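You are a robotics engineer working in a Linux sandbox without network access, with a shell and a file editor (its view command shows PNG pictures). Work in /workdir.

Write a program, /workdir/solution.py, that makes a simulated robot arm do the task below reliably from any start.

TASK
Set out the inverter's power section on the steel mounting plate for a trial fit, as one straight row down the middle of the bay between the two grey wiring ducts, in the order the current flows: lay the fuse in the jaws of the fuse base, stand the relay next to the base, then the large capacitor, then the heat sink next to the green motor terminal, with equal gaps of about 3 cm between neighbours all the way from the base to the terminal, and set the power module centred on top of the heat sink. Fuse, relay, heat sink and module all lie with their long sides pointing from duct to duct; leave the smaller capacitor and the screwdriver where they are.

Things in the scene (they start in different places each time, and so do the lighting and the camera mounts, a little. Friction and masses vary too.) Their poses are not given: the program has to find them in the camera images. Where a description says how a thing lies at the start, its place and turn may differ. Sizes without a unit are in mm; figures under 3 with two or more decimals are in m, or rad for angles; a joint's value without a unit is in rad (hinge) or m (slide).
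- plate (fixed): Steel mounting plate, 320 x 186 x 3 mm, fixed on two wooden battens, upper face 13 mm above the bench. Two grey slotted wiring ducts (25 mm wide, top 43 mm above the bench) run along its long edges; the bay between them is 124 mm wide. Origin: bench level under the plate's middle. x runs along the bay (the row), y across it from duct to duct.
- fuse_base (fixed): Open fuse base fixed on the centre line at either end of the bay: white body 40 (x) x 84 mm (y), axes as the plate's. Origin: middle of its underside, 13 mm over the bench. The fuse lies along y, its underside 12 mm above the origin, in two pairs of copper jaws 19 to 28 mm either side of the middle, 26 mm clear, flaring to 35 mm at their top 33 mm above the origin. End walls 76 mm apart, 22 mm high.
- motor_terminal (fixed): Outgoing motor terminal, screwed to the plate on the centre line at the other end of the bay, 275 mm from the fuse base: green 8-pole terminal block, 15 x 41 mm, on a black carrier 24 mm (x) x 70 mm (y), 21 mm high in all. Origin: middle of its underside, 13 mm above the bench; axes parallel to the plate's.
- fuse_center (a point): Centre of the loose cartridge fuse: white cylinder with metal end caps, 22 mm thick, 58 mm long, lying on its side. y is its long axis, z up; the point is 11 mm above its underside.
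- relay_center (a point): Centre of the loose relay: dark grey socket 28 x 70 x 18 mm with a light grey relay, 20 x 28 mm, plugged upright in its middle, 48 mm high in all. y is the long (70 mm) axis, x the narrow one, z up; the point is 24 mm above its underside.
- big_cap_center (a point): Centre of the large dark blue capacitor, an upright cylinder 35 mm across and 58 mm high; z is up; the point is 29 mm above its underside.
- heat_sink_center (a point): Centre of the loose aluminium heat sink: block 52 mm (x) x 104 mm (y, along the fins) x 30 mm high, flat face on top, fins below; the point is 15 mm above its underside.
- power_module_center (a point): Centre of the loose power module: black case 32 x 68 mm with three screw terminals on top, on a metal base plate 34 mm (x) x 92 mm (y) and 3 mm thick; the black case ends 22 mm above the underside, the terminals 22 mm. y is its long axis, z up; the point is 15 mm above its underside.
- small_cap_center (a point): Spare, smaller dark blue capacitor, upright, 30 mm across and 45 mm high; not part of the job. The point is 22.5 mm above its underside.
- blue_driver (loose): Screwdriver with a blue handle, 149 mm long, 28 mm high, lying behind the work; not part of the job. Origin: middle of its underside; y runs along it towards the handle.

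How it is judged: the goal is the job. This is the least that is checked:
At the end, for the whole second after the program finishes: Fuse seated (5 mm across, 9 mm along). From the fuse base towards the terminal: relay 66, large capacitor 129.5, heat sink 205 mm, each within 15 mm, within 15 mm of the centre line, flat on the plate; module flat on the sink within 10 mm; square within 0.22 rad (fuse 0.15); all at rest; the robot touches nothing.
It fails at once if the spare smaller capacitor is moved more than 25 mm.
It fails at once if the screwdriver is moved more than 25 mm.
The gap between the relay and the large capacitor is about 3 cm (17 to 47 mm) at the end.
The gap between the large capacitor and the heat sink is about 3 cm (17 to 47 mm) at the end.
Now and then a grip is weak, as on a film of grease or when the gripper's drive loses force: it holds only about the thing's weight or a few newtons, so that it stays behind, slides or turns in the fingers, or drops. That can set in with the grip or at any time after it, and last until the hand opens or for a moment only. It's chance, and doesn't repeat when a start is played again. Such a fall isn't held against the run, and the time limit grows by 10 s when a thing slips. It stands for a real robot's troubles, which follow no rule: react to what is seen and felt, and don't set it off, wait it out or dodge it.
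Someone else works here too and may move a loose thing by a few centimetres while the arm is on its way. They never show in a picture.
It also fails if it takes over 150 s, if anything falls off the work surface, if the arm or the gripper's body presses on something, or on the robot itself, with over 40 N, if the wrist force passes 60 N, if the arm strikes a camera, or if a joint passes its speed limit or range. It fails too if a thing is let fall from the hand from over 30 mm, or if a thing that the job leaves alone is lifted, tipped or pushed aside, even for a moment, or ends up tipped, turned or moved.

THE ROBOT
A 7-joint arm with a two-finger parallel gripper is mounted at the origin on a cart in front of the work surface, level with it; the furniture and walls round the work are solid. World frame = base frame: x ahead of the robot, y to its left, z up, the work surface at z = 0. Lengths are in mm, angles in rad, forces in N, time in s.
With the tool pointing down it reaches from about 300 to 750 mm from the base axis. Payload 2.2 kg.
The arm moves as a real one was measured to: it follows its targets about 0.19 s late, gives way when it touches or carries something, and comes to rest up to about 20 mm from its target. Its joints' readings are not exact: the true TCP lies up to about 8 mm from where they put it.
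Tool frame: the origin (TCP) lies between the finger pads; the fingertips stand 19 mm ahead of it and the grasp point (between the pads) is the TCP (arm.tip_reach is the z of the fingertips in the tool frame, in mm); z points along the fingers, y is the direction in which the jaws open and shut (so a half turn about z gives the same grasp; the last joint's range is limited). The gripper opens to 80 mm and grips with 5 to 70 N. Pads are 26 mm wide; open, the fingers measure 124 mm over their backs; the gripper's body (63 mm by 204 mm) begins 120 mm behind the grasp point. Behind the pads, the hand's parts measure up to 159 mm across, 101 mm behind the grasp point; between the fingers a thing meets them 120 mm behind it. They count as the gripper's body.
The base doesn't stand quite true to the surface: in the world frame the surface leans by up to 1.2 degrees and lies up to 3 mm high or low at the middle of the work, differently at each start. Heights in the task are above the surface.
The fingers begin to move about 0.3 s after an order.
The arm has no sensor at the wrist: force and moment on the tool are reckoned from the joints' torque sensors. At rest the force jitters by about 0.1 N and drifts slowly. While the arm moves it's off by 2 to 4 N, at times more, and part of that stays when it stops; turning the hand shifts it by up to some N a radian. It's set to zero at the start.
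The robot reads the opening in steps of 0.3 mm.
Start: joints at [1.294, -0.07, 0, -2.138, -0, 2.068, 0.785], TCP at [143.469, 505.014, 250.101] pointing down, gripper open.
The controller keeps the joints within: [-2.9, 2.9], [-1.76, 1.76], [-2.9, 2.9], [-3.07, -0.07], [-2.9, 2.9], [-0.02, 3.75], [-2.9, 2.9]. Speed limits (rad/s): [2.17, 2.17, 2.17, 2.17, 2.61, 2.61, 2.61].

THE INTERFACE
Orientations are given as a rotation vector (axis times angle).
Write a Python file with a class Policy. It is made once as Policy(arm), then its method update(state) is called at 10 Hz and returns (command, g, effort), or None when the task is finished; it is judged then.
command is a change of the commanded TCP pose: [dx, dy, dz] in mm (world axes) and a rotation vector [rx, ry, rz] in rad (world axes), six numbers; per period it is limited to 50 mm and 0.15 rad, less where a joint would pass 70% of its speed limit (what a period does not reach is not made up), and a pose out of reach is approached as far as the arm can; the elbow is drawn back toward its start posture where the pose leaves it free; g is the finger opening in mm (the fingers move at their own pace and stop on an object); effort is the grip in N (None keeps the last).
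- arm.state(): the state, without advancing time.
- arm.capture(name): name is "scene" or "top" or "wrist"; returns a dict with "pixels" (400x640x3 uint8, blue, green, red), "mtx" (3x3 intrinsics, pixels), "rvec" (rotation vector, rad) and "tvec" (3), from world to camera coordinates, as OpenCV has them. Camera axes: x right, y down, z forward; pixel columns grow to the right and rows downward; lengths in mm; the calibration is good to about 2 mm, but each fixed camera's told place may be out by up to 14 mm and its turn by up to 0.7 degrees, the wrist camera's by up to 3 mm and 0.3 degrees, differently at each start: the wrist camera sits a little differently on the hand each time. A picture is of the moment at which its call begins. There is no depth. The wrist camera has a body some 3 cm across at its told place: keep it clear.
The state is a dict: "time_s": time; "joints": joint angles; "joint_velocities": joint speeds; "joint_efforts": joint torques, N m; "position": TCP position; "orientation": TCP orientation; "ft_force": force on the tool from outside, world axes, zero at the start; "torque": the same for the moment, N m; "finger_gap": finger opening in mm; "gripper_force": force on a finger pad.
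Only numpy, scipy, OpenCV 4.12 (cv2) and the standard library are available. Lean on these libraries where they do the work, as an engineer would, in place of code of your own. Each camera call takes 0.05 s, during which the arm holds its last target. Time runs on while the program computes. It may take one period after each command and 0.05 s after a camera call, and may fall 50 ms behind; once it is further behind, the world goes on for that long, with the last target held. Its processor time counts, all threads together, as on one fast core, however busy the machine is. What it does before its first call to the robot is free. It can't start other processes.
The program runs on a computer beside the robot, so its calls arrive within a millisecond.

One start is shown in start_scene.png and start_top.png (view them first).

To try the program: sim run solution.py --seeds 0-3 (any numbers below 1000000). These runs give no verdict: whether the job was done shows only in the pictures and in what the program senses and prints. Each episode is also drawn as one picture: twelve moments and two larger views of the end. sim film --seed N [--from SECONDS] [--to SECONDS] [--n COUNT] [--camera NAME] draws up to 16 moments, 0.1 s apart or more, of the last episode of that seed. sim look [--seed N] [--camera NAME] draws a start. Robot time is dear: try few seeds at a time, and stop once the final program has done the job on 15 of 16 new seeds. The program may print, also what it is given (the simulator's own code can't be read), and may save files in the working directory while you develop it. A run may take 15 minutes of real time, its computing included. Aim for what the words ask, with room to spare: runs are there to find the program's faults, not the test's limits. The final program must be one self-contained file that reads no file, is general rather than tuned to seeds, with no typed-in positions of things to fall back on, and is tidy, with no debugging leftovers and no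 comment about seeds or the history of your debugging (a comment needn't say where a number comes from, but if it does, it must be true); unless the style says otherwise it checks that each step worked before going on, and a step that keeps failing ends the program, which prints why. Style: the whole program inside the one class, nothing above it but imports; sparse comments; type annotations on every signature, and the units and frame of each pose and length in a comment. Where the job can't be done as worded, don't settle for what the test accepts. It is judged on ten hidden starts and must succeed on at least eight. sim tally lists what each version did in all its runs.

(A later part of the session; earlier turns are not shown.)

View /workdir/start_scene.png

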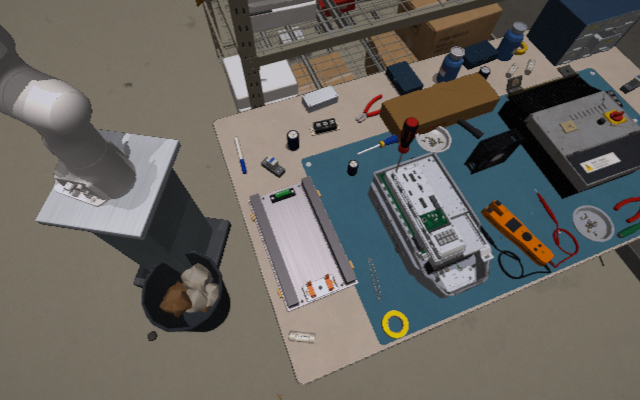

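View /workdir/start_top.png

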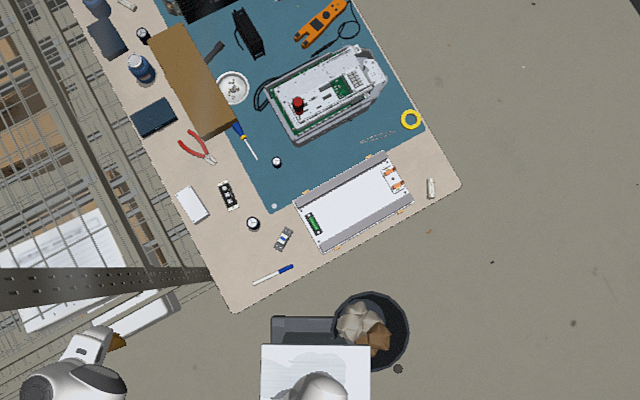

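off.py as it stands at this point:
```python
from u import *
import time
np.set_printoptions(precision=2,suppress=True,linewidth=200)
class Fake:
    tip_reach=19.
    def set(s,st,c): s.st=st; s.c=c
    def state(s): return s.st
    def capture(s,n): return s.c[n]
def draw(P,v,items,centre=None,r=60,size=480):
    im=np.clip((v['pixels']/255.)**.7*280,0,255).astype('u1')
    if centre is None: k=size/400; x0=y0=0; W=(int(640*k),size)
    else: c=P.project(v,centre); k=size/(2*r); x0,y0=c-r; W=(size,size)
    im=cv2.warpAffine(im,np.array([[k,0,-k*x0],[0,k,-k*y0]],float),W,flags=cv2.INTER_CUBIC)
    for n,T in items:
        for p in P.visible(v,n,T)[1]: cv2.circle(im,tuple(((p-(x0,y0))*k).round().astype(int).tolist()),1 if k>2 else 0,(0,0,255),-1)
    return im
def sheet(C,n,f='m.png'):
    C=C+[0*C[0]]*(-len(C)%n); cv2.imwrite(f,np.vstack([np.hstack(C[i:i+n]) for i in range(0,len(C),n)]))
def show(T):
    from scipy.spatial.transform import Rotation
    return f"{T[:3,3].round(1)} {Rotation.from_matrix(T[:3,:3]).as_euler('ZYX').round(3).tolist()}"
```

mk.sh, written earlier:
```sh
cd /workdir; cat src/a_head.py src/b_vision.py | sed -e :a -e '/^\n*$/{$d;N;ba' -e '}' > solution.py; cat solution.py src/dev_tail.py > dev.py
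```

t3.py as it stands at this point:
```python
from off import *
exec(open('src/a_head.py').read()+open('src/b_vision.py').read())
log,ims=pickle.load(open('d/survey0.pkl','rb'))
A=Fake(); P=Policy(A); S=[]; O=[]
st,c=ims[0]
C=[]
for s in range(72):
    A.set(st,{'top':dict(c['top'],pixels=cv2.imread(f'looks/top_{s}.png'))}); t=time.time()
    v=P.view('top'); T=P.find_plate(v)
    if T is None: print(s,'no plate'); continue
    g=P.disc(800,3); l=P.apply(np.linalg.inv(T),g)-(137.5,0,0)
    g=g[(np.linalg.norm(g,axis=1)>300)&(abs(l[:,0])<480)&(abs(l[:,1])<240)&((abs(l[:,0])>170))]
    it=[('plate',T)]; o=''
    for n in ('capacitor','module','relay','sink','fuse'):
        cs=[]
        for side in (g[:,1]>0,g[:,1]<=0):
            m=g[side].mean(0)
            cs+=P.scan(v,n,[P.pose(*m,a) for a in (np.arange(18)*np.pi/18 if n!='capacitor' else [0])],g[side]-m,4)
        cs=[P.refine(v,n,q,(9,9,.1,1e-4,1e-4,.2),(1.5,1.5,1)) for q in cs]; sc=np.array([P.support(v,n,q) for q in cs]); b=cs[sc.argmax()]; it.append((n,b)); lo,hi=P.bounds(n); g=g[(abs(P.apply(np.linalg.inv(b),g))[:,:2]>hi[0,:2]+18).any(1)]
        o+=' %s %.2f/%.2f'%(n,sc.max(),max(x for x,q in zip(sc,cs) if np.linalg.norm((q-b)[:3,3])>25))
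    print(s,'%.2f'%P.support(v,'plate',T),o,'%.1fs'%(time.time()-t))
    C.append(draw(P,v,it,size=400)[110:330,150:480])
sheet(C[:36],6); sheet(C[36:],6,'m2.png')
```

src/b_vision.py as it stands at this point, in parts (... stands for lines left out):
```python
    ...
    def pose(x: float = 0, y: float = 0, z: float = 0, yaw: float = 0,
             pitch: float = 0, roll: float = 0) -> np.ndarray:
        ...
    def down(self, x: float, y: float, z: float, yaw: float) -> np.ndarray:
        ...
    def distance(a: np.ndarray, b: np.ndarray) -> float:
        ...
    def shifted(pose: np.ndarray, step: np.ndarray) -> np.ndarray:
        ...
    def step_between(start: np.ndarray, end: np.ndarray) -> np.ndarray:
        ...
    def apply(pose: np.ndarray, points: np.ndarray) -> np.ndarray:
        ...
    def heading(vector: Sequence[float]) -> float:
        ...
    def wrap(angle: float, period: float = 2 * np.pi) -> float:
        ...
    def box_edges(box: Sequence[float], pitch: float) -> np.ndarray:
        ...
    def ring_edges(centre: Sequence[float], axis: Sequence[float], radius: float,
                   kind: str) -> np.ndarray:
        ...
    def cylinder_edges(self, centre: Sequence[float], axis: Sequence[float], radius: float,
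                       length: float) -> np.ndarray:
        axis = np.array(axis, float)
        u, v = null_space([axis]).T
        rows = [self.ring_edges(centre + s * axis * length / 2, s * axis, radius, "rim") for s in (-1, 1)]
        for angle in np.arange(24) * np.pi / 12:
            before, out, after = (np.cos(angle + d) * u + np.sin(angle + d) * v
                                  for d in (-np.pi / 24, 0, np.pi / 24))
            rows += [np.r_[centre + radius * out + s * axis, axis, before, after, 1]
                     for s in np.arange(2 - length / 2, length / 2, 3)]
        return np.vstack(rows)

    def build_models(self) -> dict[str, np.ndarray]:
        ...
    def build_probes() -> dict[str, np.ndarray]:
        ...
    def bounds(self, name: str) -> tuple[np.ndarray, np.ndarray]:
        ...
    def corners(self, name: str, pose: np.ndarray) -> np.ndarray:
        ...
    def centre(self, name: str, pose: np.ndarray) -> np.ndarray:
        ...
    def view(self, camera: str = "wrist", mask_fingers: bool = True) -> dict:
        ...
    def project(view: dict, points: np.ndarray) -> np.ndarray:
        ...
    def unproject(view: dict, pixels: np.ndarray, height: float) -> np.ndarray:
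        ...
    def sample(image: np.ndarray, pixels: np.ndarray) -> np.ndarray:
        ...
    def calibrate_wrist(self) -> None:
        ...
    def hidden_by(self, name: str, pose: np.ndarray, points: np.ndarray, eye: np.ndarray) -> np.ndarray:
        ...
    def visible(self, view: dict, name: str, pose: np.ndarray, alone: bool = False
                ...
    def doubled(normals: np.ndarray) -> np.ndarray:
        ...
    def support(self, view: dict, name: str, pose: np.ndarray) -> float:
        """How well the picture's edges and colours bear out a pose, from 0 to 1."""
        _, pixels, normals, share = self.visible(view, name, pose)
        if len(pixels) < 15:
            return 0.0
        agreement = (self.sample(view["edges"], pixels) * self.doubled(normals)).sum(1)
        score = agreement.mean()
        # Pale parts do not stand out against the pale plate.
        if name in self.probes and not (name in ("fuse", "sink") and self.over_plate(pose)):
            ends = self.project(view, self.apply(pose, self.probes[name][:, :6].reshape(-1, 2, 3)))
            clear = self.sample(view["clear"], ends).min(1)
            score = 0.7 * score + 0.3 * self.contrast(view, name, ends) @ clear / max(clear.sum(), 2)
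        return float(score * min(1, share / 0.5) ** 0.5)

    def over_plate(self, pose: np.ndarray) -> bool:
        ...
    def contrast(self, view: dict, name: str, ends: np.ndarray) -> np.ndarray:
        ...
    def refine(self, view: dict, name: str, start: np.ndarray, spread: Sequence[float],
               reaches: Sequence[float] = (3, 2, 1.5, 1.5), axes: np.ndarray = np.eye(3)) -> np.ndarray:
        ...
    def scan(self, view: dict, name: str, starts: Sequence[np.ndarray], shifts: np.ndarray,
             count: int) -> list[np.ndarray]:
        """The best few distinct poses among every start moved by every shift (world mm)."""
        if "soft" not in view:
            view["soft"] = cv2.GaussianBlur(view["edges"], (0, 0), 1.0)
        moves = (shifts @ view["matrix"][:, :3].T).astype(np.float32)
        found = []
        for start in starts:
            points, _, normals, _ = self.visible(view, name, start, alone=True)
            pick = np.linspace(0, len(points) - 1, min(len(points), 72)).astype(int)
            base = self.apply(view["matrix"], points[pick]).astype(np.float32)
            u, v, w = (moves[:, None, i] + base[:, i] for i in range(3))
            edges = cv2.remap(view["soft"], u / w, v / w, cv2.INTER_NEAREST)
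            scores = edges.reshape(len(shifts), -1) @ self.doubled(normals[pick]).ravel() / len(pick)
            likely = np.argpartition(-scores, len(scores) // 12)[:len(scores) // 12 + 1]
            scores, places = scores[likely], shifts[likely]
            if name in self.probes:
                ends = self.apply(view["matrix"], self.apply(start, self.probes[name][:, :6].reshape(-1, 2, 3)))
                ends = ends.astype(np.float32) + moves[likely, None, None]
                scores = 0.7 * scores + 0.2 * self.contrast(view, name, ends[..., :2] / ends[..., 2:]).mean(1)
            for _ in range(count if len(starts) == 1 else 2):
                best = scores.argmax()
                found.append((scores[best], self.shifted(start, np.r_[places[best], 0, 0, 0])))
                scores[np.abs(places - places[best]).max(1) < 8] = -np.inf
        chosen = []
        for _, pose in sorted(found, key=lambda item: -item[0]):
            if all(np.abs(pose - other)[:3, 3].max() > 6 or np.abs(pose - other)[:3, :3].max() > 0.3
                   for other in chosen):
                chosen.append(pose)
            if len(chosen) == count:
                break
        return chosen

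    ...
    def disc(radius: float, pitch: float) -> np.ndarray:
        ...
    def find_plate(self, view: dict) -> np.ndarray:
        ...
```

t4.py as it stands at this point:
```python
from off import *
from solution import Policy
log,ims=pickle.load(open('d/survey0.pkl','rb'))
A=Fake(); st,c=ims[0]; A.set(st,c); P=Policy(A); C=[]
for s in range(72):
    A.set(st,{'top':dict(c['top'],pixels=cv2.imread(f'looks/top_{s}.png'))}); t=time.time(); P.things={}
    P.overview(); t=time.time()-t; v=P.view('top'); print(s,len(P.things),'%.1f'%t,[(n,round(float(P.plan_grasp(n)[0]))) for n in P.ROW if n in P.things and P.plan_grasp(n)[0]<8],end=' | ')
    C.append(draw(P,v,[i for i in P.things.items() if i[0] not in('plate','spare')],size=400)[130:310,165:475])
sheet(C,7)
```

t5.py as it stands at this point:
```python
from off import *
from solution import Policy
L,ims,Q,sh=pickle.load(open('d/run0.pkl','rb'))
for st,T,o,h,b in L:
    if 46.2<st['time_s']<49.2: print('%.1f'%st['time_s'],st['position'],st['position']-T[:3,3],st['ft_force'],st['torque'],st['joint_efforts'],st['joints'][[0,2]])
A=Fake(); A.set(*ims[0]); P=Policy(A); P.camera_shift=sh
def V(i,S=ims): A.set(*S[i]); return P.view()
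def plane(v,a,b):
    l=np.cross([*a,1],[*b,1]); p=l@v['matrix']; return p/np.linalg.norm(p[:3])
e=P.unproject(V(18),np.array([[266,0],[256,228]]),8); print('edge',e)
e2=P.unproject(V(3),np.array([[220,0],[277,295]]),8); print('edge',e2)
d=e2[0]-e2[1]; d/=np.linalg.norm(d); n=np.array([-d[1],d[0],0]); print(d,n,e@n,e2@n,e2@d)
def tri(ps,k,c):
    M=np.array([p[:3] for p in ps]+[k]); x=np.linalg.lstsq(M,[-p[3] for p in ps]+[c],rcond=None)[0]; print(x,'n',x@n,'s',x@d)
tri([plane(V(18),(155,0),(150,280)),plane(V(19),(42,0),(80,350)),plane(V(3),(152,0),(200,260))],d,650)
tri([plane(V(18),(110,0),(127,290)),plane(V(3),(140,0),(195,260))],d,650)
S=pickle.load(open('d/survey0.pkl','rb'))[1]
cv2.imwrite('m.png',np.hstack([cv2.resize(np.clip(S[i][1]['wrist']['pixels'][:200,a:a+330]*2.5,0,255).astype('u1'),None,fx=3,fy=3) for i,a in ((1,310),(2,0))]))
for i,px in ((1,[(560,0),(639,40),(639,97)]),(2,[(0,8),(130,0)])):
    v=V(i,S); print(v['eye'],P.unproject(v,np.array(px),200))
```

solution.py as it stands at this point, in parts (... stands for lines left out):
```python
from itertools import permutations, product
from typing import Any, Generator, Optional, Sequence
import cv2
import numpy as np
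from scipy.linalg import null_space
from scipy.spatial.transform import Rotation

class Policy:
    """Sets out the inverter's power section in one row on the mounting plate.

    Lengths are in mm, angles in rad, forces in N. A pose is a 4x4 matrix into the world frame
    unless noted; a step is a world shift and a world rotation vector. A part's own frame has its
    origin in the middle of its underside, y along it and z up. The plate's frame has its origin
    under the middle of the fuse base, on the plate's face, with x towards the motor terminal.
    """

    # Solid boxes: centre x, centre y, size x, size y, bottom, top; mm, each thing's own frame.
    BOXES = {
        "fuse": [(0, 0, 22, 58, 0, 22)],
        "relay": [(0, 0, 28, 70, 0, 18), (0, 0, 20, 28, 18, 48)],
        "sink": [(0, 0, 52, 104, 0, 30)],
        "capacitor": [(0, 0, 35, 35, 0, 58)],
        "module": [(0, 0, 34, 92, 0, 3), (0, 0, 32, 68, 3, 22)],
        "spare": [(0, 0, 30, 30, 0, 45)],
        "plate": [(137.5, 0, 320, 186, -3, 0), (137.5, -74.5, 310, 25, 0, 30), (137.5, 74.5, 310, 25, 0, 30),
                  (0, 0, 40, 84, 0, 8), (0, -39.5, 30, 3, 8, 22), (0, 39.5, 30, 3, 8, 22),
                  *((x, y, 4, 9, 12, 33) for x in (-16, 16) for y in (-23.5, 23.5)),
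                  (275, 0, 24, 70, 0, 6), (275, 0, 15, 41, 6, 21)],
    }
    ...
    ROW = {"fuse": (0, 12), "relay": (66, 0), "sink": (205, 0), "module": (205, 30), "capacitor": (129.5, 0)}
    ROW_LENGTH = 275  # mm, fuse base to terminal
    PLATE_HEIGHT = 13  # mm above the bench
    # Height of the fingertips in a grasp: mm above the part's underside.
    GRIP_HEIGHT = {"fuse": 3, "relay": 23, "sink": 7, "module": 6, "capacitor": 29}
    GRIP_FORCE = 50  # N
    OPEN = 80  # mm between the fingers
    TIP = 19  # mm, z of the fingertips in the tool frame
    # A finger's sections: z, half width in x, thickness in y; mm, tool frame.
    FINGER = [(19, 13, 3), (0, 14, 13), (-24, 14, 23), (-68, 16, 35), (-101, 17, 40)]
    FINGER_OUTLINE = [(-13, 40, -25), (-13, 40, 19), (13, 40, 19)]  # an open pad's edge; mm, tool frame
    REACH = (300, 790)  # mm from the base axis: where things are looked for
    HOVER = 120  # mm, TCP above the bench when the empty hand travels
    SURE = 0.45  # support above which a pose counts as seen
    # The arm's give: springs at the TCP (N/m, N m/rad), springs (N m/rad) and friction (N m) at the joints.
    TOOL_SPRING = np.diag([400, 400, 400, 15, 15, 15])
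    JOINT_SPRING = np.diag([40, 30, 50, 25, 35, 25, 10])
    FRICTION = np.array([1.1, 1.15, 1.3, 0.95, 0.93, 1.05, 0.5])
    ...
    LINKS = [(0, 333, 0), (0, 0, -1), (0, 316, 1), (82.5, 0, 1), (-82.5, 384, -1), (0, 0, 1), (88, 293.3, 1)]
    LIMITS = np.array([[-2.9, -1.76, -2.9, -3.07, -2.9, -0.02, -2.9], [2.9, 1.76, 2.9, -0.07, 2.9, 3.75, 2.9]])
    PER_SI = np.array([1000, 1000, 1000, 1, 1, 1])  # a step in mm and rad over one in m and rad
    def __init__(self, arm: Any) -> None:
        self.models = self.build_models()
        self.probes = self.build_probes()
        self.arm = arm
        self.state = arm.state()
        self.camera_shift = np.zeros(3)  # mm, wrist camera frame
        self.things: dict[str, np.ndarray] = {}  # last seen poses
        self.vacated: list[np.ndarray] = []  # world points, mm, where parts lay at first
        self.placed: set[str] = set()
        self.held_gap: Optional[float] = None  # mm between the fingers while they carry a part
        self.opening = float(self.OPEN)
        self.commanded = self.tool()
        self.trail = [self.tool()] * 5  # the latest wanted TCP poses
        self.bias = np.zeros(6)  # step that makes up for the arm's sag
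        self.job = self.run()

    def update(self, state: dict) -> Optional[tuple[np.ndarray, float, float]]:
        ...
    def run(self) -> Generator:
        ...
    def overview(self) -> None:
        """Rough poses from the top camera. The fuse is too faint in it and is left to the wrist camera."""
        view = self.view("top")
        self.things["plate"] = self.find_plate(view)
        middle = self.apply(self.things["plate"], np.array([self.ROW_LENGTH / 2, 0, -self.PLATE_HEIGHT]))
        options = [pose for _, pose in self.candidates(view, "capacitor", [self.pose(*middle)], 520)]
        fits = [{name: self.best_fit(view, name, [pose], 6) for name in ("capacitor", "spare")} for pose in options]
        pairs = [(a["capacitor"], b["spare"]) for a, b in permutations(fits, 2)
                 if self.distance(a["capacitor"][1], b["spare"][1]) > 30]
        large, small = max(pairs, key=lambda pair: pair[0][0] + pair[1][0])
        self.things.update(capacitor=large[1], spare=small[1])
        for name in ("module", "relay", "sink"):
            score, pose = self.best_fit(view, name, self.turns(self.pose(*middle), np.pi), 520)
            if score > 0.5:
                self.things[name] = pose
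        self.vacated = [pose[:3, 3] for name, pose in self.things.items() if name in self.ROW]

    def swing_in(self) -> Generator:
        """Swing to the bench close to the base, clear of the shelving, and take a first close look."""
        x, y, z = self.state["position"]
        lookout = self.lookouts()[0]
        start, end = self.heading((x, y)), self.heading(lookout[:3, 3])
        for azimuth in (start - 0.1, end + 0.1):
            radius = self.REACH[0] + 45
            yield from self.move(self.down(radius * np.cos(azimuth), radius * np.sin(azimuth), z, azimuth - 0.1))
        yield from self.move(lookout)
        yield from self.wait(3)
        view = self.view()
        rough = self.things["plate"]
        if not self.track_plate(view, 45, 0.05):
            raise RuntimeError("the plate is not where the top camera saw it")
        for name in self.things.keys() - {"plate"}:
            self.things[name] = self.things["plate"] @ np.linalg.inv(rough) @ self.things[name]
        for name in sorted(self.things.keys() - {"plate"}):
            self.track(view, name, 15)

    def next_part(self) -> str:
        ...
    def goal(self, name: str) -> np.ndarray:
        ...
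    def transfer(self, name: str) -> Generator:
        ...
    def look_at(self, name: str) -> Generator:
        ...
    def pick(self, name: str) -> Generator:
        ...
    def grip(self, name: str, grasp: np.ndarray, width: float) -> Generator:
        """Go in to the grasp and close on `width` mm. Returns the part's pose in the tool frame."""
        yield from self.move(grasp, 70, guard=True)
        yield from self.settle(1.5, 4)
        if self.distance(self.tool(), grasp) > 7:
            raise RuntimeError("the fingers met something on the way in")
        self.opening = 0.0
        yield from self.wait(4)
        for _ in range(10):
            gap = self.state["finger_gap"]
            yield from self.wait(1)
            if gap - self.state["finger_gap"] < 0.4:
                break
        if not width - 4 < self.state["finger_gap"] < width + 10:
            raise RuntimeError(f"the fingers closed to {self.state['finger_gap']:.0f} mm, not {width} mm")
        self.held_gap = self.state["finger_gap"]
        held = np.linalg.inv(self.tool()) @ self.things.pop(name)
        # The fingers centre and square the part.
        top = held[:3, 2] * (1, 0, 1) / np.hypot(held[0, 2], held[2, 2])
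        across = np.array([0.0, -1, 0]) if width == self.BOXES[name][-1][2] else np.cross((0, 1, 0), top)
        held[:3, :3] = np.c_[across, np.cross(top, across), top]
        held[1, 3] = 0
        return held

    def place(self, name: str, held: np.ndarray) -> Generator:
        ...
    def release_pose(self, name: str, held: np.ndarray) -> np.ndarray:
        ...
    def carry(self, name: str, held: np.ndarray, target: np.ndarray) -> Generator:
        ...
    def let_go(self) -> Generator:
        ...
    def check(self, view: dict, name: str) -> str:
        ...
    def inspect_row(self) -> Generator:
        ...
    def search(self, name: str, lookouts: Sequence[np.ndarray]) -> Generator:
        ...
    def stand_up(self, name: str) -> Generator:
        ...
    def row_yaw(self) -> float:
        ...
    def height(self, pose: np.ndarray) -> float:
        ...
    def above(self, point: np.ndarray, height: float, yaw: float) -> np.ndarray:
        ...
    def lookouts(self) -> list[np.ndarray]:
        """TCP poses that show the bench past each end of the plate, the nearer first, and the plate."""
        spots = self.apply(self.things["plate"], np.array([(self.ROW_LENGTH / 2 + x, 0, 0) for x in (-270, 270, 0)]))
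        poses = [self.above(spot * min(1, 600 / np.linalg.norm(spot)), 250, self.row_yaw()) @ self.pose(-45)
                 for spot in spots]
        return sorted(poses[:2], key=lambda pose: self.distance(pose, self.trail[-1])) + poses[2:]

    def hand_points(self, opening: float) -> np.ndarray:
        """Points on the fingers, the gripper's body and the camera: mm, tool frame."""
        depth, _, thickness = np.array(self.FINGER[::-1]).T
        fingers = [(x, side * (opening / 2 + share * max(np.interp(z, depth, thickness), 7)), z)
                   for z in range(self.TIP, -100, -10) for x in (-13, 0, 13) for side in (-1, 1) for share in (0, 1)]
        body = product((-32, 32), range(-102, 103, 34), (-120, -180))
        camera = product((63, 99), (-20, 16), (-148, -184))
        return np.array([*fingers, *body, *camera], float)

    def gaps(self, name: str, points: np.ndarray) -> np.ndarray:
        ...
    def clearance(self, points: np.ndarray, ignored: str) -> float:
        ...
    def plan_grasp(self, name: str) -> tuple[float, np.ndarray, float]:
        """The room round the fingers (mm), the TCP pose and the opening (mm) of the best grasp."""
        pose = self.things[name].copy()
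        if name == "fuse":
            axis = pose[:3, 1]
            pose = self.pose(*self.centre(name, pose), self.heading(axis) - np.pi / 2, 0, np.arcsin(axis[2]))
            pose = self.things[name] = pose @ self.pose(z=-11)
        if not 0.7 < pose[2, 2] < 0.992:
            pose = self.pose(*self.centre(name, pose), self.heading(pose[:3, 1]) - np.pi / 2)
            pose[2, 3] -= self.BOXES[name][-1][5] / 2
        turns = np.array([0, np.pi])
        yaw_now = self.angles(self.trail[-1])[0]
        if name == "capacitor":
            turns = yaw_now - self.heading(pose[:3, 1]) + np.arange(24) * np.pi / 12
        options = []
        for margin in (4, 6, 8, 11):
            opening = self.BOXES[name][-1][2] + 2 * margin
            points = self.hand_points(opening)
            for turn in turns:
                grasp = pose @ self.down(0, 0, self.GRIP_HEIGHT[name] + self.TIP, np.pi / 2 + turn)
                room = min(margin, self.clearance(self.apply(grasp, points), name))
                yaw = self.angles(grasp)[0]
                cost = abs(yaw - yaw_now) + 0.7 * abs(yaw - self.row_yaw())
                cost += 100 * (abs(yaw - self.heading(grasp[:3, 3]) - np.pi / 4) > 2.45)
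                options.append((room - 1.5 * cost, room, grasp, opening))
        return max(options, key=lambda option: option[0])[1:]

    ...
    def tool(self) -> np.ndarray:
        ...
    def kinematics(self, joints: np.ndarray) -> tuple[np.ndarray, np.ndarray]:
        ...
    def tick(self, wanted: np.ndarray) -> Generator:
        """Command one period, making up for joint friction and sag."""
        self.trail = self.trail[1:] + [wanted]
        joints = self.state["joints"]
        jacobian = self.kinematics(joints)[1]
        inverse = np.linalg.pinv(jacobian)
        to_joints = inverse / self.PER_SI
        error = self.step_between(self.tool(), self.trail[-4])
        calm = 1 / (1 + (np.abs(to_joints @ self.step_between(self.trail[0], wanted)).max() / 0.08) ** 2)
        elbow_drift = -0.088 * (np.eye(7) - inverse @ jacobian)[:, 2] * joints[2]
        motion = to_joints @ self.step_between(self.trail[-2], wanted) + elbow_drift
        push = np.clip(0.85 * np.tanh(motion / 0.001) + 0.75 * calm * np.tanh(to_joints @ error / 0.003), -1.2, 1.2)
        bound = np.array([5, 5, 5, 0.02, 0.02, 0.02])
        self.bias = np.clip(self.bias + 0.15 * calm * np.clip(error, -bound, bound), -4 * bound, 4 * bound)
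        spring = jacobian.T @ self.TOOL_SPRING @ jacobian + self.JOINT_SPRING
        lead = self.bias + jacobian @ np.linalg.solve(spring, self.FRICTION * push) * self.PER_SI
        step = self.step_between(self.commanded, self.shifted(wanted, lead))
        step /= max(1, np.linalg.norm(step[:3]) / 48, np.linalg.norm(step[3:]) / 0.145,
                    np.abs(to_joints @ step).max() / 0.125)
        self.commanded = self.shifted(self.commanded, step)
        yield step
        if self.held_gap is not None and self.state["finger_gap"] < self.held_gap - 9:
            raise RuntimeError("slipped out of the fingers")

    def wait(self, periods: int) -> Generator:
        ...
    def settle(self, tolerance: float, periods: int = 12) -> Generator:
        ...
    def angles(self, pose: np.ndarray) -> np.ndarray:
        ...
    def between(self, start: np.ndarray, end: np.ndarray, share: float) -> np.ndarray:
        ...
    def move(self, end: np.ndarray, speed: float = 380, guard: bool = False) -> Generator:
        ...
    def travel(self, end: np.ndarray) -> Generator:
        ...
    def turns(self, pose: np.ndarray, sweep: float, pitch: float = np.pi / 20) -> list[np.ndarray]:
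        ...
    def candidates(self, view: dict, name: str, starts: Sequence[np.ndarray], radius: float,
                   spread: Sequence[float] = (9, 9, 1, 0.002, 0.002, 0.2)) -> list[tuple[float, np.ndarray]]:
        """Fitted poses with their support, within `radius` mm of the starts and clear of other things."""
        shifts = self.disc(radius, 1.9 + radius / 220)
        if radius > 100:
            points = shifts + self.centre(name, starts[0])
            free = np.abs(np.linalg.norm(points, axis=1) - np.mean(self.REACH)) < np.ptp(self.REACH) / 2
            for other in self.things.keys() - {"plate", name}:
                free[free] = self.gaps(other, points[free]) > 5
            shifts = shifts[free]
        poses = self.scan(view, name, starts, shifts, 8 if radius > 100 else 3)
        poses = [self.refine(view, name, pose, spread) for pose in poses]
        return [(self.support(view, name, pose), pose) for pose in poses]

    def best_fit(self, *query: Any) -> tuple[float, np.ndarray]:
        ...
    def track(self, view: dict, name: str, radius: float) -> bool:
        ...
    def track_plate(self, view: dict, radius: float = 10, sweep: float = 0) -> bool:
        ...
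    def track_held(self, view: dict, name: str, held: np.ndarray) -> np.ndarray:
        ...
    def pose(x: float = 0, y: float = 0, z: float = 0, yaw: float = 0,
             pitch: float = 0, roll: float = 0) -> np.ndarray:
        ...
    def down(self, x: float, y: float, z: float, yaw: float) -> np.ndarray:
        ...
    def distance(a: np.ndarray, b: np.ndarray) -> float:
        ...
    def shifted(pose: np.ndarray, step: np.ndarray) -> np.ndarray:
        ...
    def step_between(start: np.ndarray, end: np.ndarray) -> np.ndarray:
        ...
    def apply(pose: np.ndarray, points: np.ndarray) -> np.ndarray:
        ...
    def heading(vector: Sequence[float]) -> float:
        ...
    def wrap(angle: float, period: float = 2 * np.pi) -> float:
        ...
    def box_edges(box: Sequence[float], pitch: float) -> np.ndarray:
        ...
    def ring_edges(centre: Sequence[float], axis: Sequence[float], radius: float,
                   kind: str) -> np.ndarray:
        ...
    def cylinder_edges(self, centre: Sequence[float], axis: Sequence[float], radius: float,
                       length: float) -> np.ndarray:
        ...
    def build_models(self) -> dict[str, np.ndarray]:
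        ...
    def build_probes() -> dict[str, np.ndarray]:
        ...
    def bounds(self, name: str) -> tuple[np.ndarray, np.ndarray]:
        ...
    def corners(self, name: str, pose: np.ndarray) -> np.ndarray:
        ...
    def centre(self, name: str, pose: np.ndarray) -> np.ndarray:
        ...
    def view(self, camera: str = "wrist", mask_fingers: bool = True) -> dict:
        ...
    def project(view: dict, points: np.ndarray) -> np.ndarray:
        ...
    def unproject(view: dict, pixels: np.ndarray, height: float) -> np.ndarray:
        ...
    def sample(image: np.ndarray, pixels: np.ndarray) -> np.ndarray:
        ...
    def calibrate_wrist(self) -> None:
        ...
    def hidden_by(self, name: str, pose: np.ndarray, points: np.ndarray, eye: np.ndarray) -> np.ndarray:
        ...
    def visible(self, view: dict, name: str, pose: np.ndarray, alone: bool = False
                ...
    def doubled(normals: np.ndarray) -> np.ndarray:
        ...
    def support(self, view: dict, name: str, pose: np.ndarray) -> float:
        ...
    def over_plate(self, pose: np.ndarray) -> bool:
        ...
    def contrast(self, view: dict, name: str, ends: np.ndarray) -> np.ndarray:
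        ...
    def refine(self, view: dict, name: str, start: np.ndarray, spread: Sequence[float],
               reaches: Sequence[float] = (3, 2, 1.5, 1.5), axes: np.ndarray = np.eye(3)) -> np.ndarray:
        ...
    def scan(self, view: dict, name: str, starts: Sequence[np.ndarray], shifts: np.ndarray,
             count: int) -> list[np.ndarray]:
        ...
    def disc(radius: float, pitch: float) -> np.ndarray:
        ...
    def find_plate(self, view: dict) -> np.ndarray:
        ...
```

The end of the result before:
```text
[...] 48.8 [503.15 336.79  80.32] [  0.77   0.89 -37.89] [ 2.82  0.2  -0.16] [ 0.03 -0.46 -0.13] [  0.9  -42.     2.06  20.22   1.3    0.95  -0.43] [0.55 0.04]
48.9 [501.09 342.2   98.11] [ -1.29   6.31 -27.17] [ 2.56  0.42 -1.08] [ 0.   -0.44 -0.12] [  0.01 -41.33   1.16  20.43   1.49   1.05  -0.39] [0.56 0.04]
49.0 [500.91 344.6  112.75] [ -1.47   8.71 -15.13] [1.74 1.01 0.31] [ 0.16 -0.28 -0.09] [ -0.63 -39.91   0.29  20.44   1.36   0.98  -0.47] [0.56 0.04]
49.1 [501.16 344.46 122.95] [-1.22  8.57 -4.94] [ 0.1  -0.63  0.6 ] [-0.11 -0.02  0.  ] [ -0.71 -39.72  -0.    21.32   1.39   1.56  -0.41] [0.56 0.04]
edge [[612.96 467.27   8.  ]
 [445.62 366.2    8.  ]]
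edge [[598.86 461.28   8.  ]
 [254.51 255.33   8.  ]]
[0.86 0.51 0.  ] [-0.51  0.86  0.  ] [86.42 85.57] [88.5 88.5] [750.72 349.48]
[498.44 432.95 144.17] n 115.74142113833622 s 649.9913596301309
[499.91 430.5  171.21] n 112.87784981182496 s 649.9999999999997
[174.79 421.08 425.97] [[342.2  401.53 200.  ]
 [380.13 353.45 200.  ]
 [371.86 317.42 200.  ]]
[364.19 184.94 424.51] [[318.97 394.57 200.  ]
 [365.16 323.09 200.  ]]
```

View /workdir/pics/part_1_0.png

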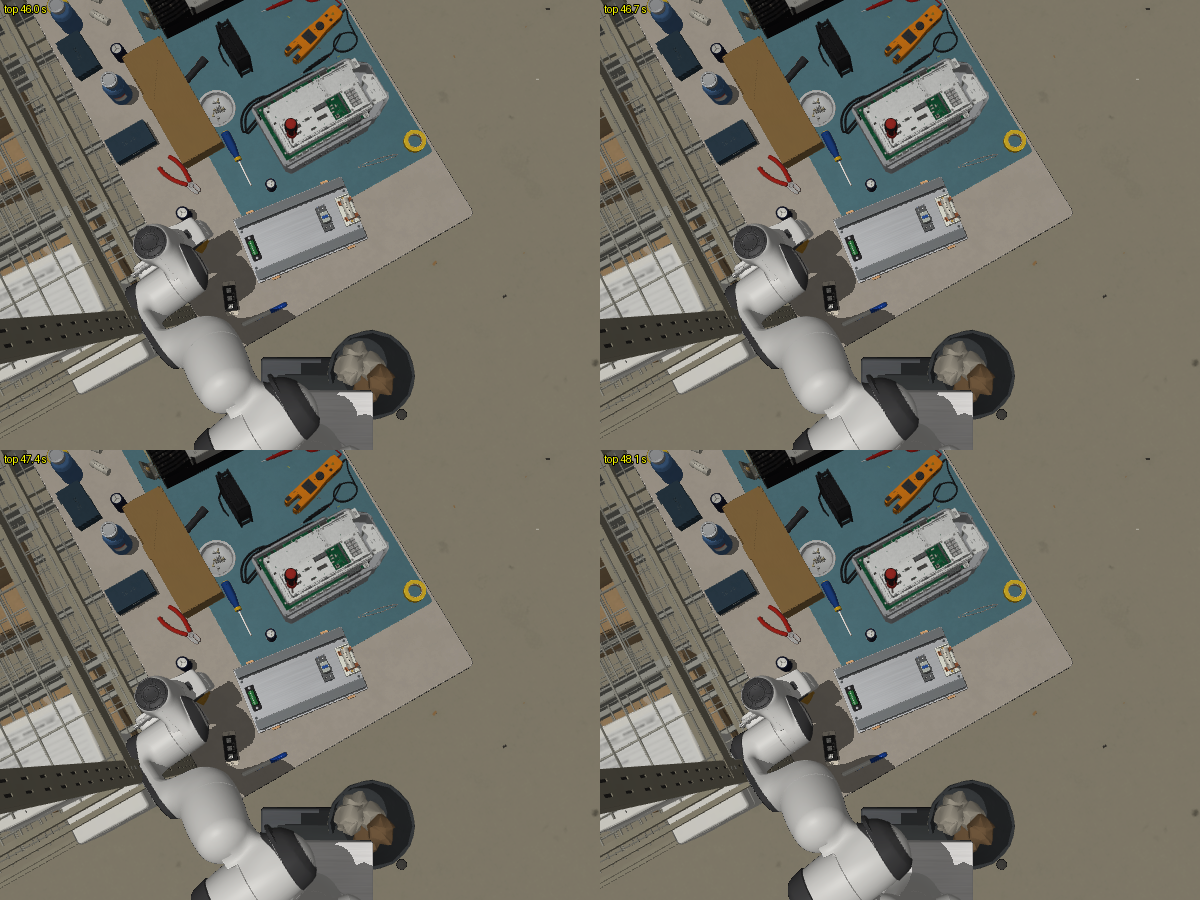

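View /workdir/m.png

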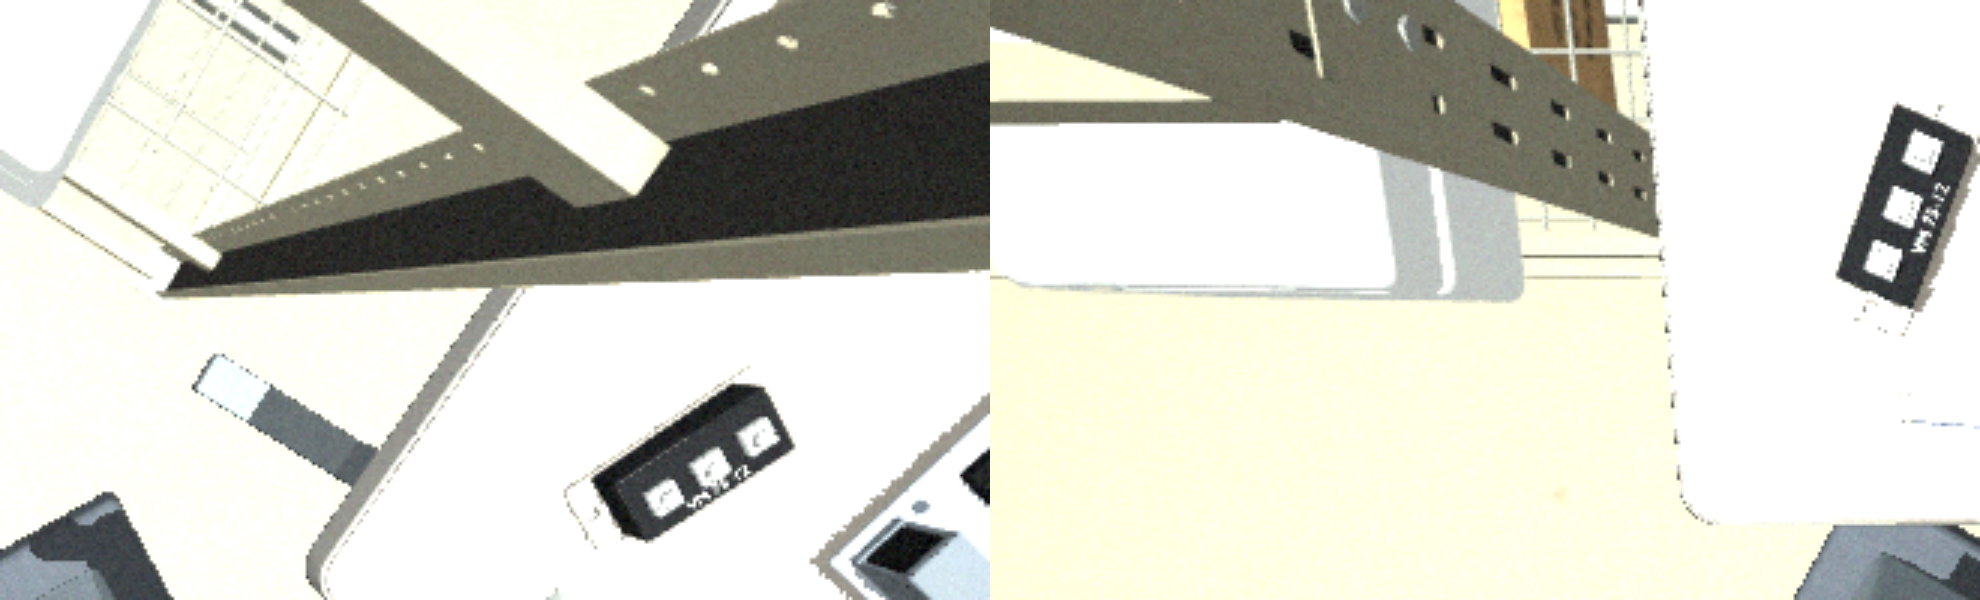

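```bash
cd /workdir; cat > ed.py <<'E'
def edit(f,*pairs):
    s=open(f).read()
    for a,b in pairs:
        assert s.count(a)==1,(s.count(a),a)
        s=s.replace(a,b)
    open(f,'w').write(s)
def method(f,name,text):
    import re
    s=open(f).read(); a=s.index('    def '+name+'(')
    m=re.search(r'\n\n(?=    (def |@|# ---))|\n\n\Z',s[a:]); s=s[:a]+text.strip('\n')+s[a+m.start():]; open(f,'w').write(s)
H,V='src/a_head.py','src/b_vision.py'
E
python3 - <<'E'
from ed import *
open(V,'a').write('''    def find_bench(self, view: dict, middle: np.ndarray) -> tuple[np.ndarray, float]:
        """The bench's frame and width (mm), from the first long straight edges out from the plate's middle."""
        def profile(frame: np.ndarray, xs: np.ndarray, ys: np.ndarray) -> np.ndarray:
            pixels = self.project(view, self.apply(frame, np.stack(np.meshgrid(xs, ys, [0.0]), -1)[:, :, 0]))
            tangent = pixels[:, -1] - pixels[:, 0]
            across = -self.doubled(tangent / np.linalg.norm(tangent, axis=1, keepdims=True))
            return np.percentile((self.sample(view["edges"], pixels) * across[:, None]).sum(2), 35, axis=1)

        def first_edge(frame: np.ndarray, xs: np.ndarray, ys: np.ndarray) -> float:
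            strength = profile(frame, xs, ys)
            if strength.max() < 0.3:
                raise RuntimeError("the top camera does not show the bench's edges")
            rise = int(np.argmax(strength >= 0.3))
            return float(ys[rise + strength[rise:rise + 6].argmax()])

        depth, outward = np.linspace(-80, 150, 40), np.arange(200.0, 560)
        frames = self.turns(self.pose(*middle, self.row_yaw()), 0.7, 0.008)
        frame = max(frames, key=lambda f: (np.maximum(profile(f, depth, outward[::2]), 0) ** 4).sum())
        left, right = first_edge(frame, depth, outward), first_edge(frame, depth, -outward)
        beside = np.r_[np.arange(right + 15, -180, 4), np.arange(180, left - 15, 4)]
        front = first_edge(frame @ self.pose(yaw=np.pi / 2), beside, np.arange(70.0, 330))
        return frame @ self.pose(-front, left), left - right

''')
edit(H,
('''with x towards the motor terminal.
''','''with x towards the motor terminal. The
    bench's frame has its origin at its front left corner, with x along its left edge and y to the left.
'''),
('''    SURE =''','''    SHELF = 24  # mm, y in the bench's frame that the robot keeps within: shelving stands just beyond
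    FOREARM = (-88, -105, -293)  # mm, where the forearm bulges; tool frame of a hand facing away from the base
    SURE ='''),
('''        self.vacated: list''','''        self.bench, self.bench_width = np.eye(4), 0.0  # pose; mm
        self.beside_shelf = False
        self.vacated: list'''),
('''        options = [pose for _, pose in self.candidates(view, "cap''','''        self.bench, self.bench_width = self.find_bench(view, middle)
        options = [pose for _, pose in self.candidates(view, "cap'''),
('''        for azimuth in (start - 0.1, end + 0.1):
            radius = self.REACH[0] + 45
            yield from self.move(self.down(radius * np.cos(azimuth), radius * np.sin(azimuth), z, azimuth - 0.1))
''','''        radius = self.REACH[0] + 45
        for azimuth in (start - 0.1, end):
            yield from self.move(self.down(radius * np.cos(azimuth), radius * np.sin(azimuth), z, azimuth))
        self.beside_shelf = True
'''),
('''        for name in self.things.keys() - {"plate"}:
            self.things[name] = self.things["plate"] @ np.linalg.inv(rough) @ self.things[name]
''','''        correction = self.things["plate"] @ np.linalg.inv(rough)
        self.bench = correction @ self.bench
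        for name in self.things.keys() - {"plate"}:
            self.things[name] = correction @ self.things[name]
'''),
('''        poses = [self.above(spot * min(1, 600 / np.linalg.norm(spot)), 250, self.row_yaw()) @ self.pose(-45)
                 for spot in spots]
''','''        poses = [self.off_shelf(self.above(spot * min(1, 620 / np.linalg.norm(spot)), 230, self.row_yaw())
                                @ self.pose(-25), 25) for spot in spots]
'''),
('''    def gaps(''','''    def shelf_overlap(self, tool: np.ndarray) -> float:
        """How far (mm) the hand or the forearm reaches into the shelving's space at a TCP pose."""
        arm = tool @ self.pose(yaw=self.heading(tool[:3, 1]) + np.pi / 2 - self.heading(tool[:3, 3]))
        points = np.vstack([self.apply(tool, self.BODY), self.apply(arm, np.array(self.FOREARM))])
        return float(((points - self.bench[:3, 3]) @ self.bench[:3, 1]).max() - self.SHELF)

    def off_shelf(self, tool: np.ndarray, margin: float = 0) -> np.ndarray:
        """A TCP pose, shifted if need be to keep `margin` mm out of the shelving's space."""
        return self.shifted(tool, np.r_[-max(self.shelf_overlap(tool) + margin, 0) * self.bench[:3, 1], 0, 0, 0])

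    def lean_from_shelf(self, grasp: np.ndarray, opening: float) -> tuple[np.ndarray, float]:
        """A grasp tilted just clear of the shelving, raised so that no fingertip dips, and the tilt."""
        for lean in np.arange(0, 0.5, 0.02):
            tilted = self.shifted(grasp, np.r_[0, 0, 0, lean * self.bench[:3, 0]])
            tilted[:3, 3] += 8 * (grasp - tilted)[:3, 2]
            if self.shelf_overlap(tilted) <= 0:
                break
        tilted[2, 3] += max(np.abs(tilted - grasp)[2, :2] @ (13, opening / 2) - 1.5, 0)
        return tilted, lean

    def gaps('''),
('''        body = product((-32, 32), range(-102, 103, 34), (-120, -180))
        camera = product((63, 99), (-20, 16), (-148, -184))
        return np.array([*fingers, *body, *camera], float)''','''        return np.vstack([fingers, self.BODY])'''),
('''    FINGER_OUTLINE =''','''    # Points on the gripper's body and the wrist camera: mm, tool frame.
    BODY = np.array([*product((-32, 32), range(-102, 103, 34), (-120, -180)),
                     *product((63, 99), (-20, 16), (-148, -184))], float)
    FINGER_OUTLINE ='''),
('''                room = min(margin, self''','''                grasp, lean = self.lean_from_shelf(grasp, opening)
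                room = min(margin - 10 * lean, self'''),
('''abs(yaw - self.row_yaw())
''','''abs(yaw - self.row_yaw()) + 20 * lean
'''),
('np.arange(24) * np.pi / 12','np.arange(16) * np.pi / 8'),
('0.75 * calm * np.tanh(to_joints @ error / 0.003)','0.6 * calm * np.tanh(to_joints @ error / 0.006)'),
('''            for other in self.things.keys() - {"plate", name}:
                free''','''            x, y, _ = self.apply(np.linalg.inv(self.bench), points).T
            free &= (x > 0) & (y < 0) & (y > -self.bench_width)
            for other in self.things.keys() - {name}:
                free'''),
('self.gaps(other, points[free]) > 5','self.gaps(other, points[free]) > 4'),
('width - 4 <','width - 6 <'),
)
edit(V,('''        # Pale parts do not stand out against the pale plate.
        if name in self.probes and not (name in ("fuse", "sink") and self.over_plate(pose)):
''','''        if name in self.probes:
'''),('''            score = 0.7 * score + 0.3 * self.contrast(view, name, ends) @ clear / max(clear.sum(), 2)
''','''            # Pale parts do not stand out against the pale plate, but they are all of one hue.
            pale = name in ("fuse", "sink")
            if not (pale and self.over_plate(pose)):
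                score = 0.7 * score + 0.3 * self.contrast(view, name, ends) @ clear / max(clear.sum(), 2)
            hues = self.sample(view["colour"], ends[:, 0])[self.sample(view["clear"], ends[:, 0]) > 0, 1]
            if pale and len(hues):
                score -= 3 * max(hues.std() - 0.03, 0)
'''))
E
sh mk.sh
cat > t6.py <<'E'
from off import *
from solution import Policy
log,ims=pickle.load(open('d/survey0.pkl','rb'))
A=Fake(); st,c=ims[0]; A.set(st,c); P=Policy(A); C=[]
for s in range(72):
    A.set(st,{'top':dict(c['top'],pixels=cv2.imread(f'looks/top_{s}.png'))}); P.things={}
    try: P.overview()
    except RuntimeError as e: print(s,e); continue
    P.trail[-1]=P.down(600,0,120,.5)
    B=np.linalg.inv(P.bench); t=time.time(); o=[(n,round((B@P.things[n])[1,3]),round(float(np.arccos(-P.plan_grasp(n)[1][2,2])),2)) for n in P.ROW if n in P.things]
    print(s,len(P.things),show(P.bench),P.bench_width,[x for x in o if x[2]],'%.2f'%(time.time()-t))
L,ims,Q,sh=pickle.load(open('d/run0.pkl','rb')); P.camera_shift=sh; P.things={'plate':P.pose(640,-93,18,1.97)}
for i in (4,5,6,7):
    A.set(*ims[i]); v=P.view(); sc,T=P.best_fit(v,'fuse',P.turns(P.pose(560,-190,3,-1.6),.3),12)
    ends=P.project(v,P.apply(T,P.probes['fuse'][:,:6].reshape(-1,2,3))); print(sc,P.contrast(v,'fuse',ends)); C.append(draw(P,v,[('fuse',T)],T[:3,3],45))
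sheet(C,4)
E
OMP_NUM_THREADS=1 python3 t6.py
```

View /workdir/m.png

```text
0 6 [242.  252.1   0. ] [0.509, 0.0, 0.0] 794.0 [('sink', -54, 0.2), ('capacitor', -102, nan)] 0.06
1 6 [257.1 263.5   0. ] [0.547, 0.0, 0.0] 796.0 [('module', -57, 0.18), ('capacitor', -62, 0.06)] 0.09
2 6 [255.9 250.4  -0. ] [0.544, 0.0, 0.0] 784.0 [('sink', -66, 0.14)] 0.08
3 6 [253.3 244.9  -0. ] [0.545, 0.0, 0.0] 788.0 [('sink', -74, 0.08), ('capacitor', -35, 0.14)] 0.10
4 6 [219.1 263.2   0. ] [0.545, 0.0, 0.0] 795.0 [('sink', -48, 0.26)] 0.06
5 6 [245.4 251.3  -0. ] [0.541, 0.0, 0.0] 779.0 [('module', -77, 0.02)] 0.06
6 6 [266.6 272.5   0. ] [0.499, 0.0, 0.0] 786.0 [('sink', -71, 0.02)] 0.06
7 the top camera does not show the bench's edges
8 6 [238.6 261.4  -0. ] [0.539, 0.0, 0.0] 787.0 [] 0.05
9 the top camera does not show the bench's edges
10 6 [253.4 274.1  -0. ] [0.541, 0.0, 0.0] 781.0 [('relay', -49, 0.1)] 0.06
11 6 [229.1 266.    0. ] [0.493, 0.0, 0.0] 794.0 [('relay', -69, 0.1), ('module', -53, 0.18)] 0.06
12 6 [258.5 275.7  -0. ] [0.492, 0.0, 0.0] 780.0 [] 0.07
13 6 [259.  245.6   0. ] [0.544, 0.0, 0.0] 797.0 [] 0.05
14 6 [227.9 256.5   0. ] [0.537, 0.0, 0.0] 797.0 [('relay', -50, 0.24)] 0.06
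15 the top camera does not show the bench's edges
16 6 [258.3 248.8  -0. ] [0.526, 0.0, 0.0] 782.0 [('module', -43, 0.3)] 0.06
17 6 [253.5 251.2   0. ] [0.545, 0.0, 0.0] 798.0 [] 0.06
18 6 [253.4 245.9  -0. ] [0.523, 0.0, 0.0] 780.0 [] 0.06
19 the top camera does not show the bench's edges
20 the top camera does not show the bench's edges
21 5 [239.6 280.4  -0. ] [0.496, 0.0, 0.0] 782.0 [] 0.04
22 6 [238.4 259.9   0. ] [0.505, 0.0, 0.0] 781.0 [('relay', -68, 0.06)] 0.06
23 the top camera does not show the bench's edges
24 6 [261.1 253.    0. ] [0.51, 0.0, 0.0] 795.0 [('module', -61, 0.18)] 0.06
25 6 [260.9 277.1  -0. ] [0.509, 0.0, 0.0] 781.0 [('sink', -76, 0.02)] 0.07
26 6 [245.6 267.3  -0. ] [0.513, 0.0, 0.0] 786.0 [('module', -77, 0.06)] 0.06
27 6 [272.  285.9  -0. ] [0.482, 0.0, 0.0] 780.0 [('sink', -66, 0.06), ('module', -49, 0.26)] 0.06
28 6 [242.7 275.6   0. ] [0.543, 0.0, 0.0] 795.0 [('capacitor', -667, nan)] 0.05
29 the top camera does not show the bench's edges
30 6 [268.  259.4  -0. ] [0.5, 0.0, 0.0] 783.0 [] 0.06
31 the top camera does not show the bench's edges
32 6 [244.5 271.   -0. ] [0.523, 0.0, 0.0] 787.0 [('sink', -74, 0.02)] 0.05
33 6 [227.2 247.1  -0. ] [0.518, 0.0, 0.0] 786.0 [('relay', -58, 0.16)] 0.07
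34 6 [258.7 257.9   0. ] [0.539, 0.0, 0.0] 794.0 [('relay', -78, 0.02), ('capacitor', -72, 0.06)] 0.08
35 6 [246.3 266.5   0. ] [0.519, 0.0, 0.0] 791.0 [] 0.06
36 6 [235.4 245.5  -0. ] [0.524, 0.0, 0.0] 789.0 [('relay', -78, 0.02)] 0.06
37 6 [242.9 261.   -0. ] [0.501, 0.0, 0.0] 786.0 [('sink', -70, 0.1)] 0.06
38 6 [233.7 256.4   0. ] [0.513, 0.0, 0.0] 796.0 [] 0.05
39 6 [259.4 240.8  -0. ] [0.54, 0.0, 0.0] 788.0 [('relay', -53, 0.22)] 0.07
40 6 [245.7 258.7   0. ] [0.479, 0.0, 0.0] 799.0 [('sink', -65, 0.12), ('capacitor', -77, 0.02)] 0.06
41 6 [229.7 265.8  -0. ] [0.511, 0.0, 0.0] 790.0 [('relay', -64, 0.14), ('sink', -68, 0.12), ('capacitor', -158, nan)] 0.06
42 6 [239.4 280.2  -0. ] [0.479, 0.0, 0.0] 789.0 [('relay', -75, 0.06)] 0.05
43 6 [255.9 255.1  -0. ] [0.532, 0.0, 0.0] 788.0 [('module', -64, 0.08), ('capacitor', -51, 0.1)] 0.08
44 6 [249.2 246.8   0. ] [0.526, 0.0, 0.0] 789.0 [] 0.07
45 6 [231.7 264.2  -0. ] [0.524, 0.0, 0.0] 788.0 [('relay', -45, 0.28), ('capacitor', -120, nan)] 0.08
46 6 [258.4 244.1  -0. ] [0.535, 0.0, 0.0] 794.0 [] 0.07
47 the top camera does not show the bench's edges
48 6 [233.5 253.3  -0. ] [0.525, 0.0, 0.0] 781.0 [] 0.07
49 6 [249.9 261.3  -0. ] [0.482, 0.0, 0.0] 788.0 [('capacitor', -51, 0.08)] 0.11
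50 6 [249.2 262.2  -0. ] [0.496, 0.0, 0.0] 784.0 [('relay', -72, 0.08), ('sink', -67, 0.1)] 0.07
51 6 [260.9 287.    0. ] [0.509, 0.0, 0.0] 792.0 [('capacitor', -47, 0.1)] 0.08
52 6 [247.8 264.   -0. ] [0.526, 0.0, 0.0] 783.0 [('relay', -65, 0.12)] 0.06
53 6 [258.2 248.6  -0. ] [0.493, 0.0, 0.0] 790.0 [('relay', -67, 0.04), ('module', -53, 0.22)] 0.06
54 6 [244.3 260.   -0. ] [0.53, 0.0, 0.0] 781.0 [] 0.07
55 the top camera does not show the bench's edges
56 6 [240.3 262.2   0. ] [0.537, 0.0, 0.0] 781.0 [('sink', -121, nan)] 0.06
57 6 [232.5 244.1  -0. ] [0.52, 0.0, 0.0] 789.0 [('capacitor', -32, 0.14)] 0.11
58 6 [258.3 285.1  -0. ] [0.516, 0.0, 0.0] 786.0 [('sink', -51, 0.24)] 0.06
59 the top camera does not show the bench's edges
60 6 [254.9 256.4   0. ] [0.505, 0.0, 0.0] 798.0 [('relay', -48, 0.24)] 0.06
61 6 [255.2 241.4  -0. ] [0.535, 0.0, 0.0] 793.0 [('sink', -41, 0.28)] 0.06
62 the top camera does not show the bench's edges
63 6 [245.1 250.9  -0. ] [0.501, 0.0, 0.0] 782.0 [('relay', -60, 0.06), ('capacitor', -56, 0.08)] 0.08
64 6 [230.8 247.3  -0. ] [0.509, 0.0, 0.0] 786.0 [('module', -58, 0.08)] 0.06
65 6 [245.  265.5  -0. ] [0.529, 0.0, 0.0] 786.0 [] 0.05
66 6 [249.3 252.6  -0. ] [0.527, 0.0, 0.0] 783.0 [('capacitor', -74, 0.02)] 0.07
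67 the top camera does not show the bench's edges
68 6 [228.5 271.8  -0. ] [0.508, 0.0, 0.0] 783.0 [('module', -61, 0.1)] 0.05
69 the top camera does not show the bench's edges
70 6 [255.4 294.6  -0. ] [0.491, 0.0, 0.0] 787.0 [] 0.06
71 6 [270.  268.6  -0. ] [0.49, 0.0, 0.0] 787.0 [('module', -33, 0.34)] 0.06
0.39699331521987913 [ 1.    1.    0.7   1.    1.    1.    1.    1.    1.    1.   -0.98 -1.   -1.    1.    1.   -0.47 -0.08 -0.62  1.    1.  ]
0.575797951221466 [1.   1.   0.46 1.   1.   1.   1.   0.67 1.   1.   1.   1.   1.   1.   1.   1.   0.99 1.   1.   1.  ]
0.5096377432346344 [ 1.  1.  1.  1.  1.  1.  1.  1. -1. -1.  1.  1.  1.  1.  1.  1.  1.  1. -1. -1.]
0.5724650919437408 [ 1.  1.  1.  1.  1.  1.  1.  1. -1. -1.  1.  1.  1.  1.  1.  1.  1.  1. -1. -1.]
/workdir/t6.py:10: RuntimeWarning: invalid value encountered in arccos
  B=np.linalg.inv(P.bench); t=time.time(); o=[(n,round((B@P.things[n])[1,3]),round(float(np.arccos(-P.plan_grasp(n)[1][2,2])),2)) for n in P.ROW if n in P.things]
```

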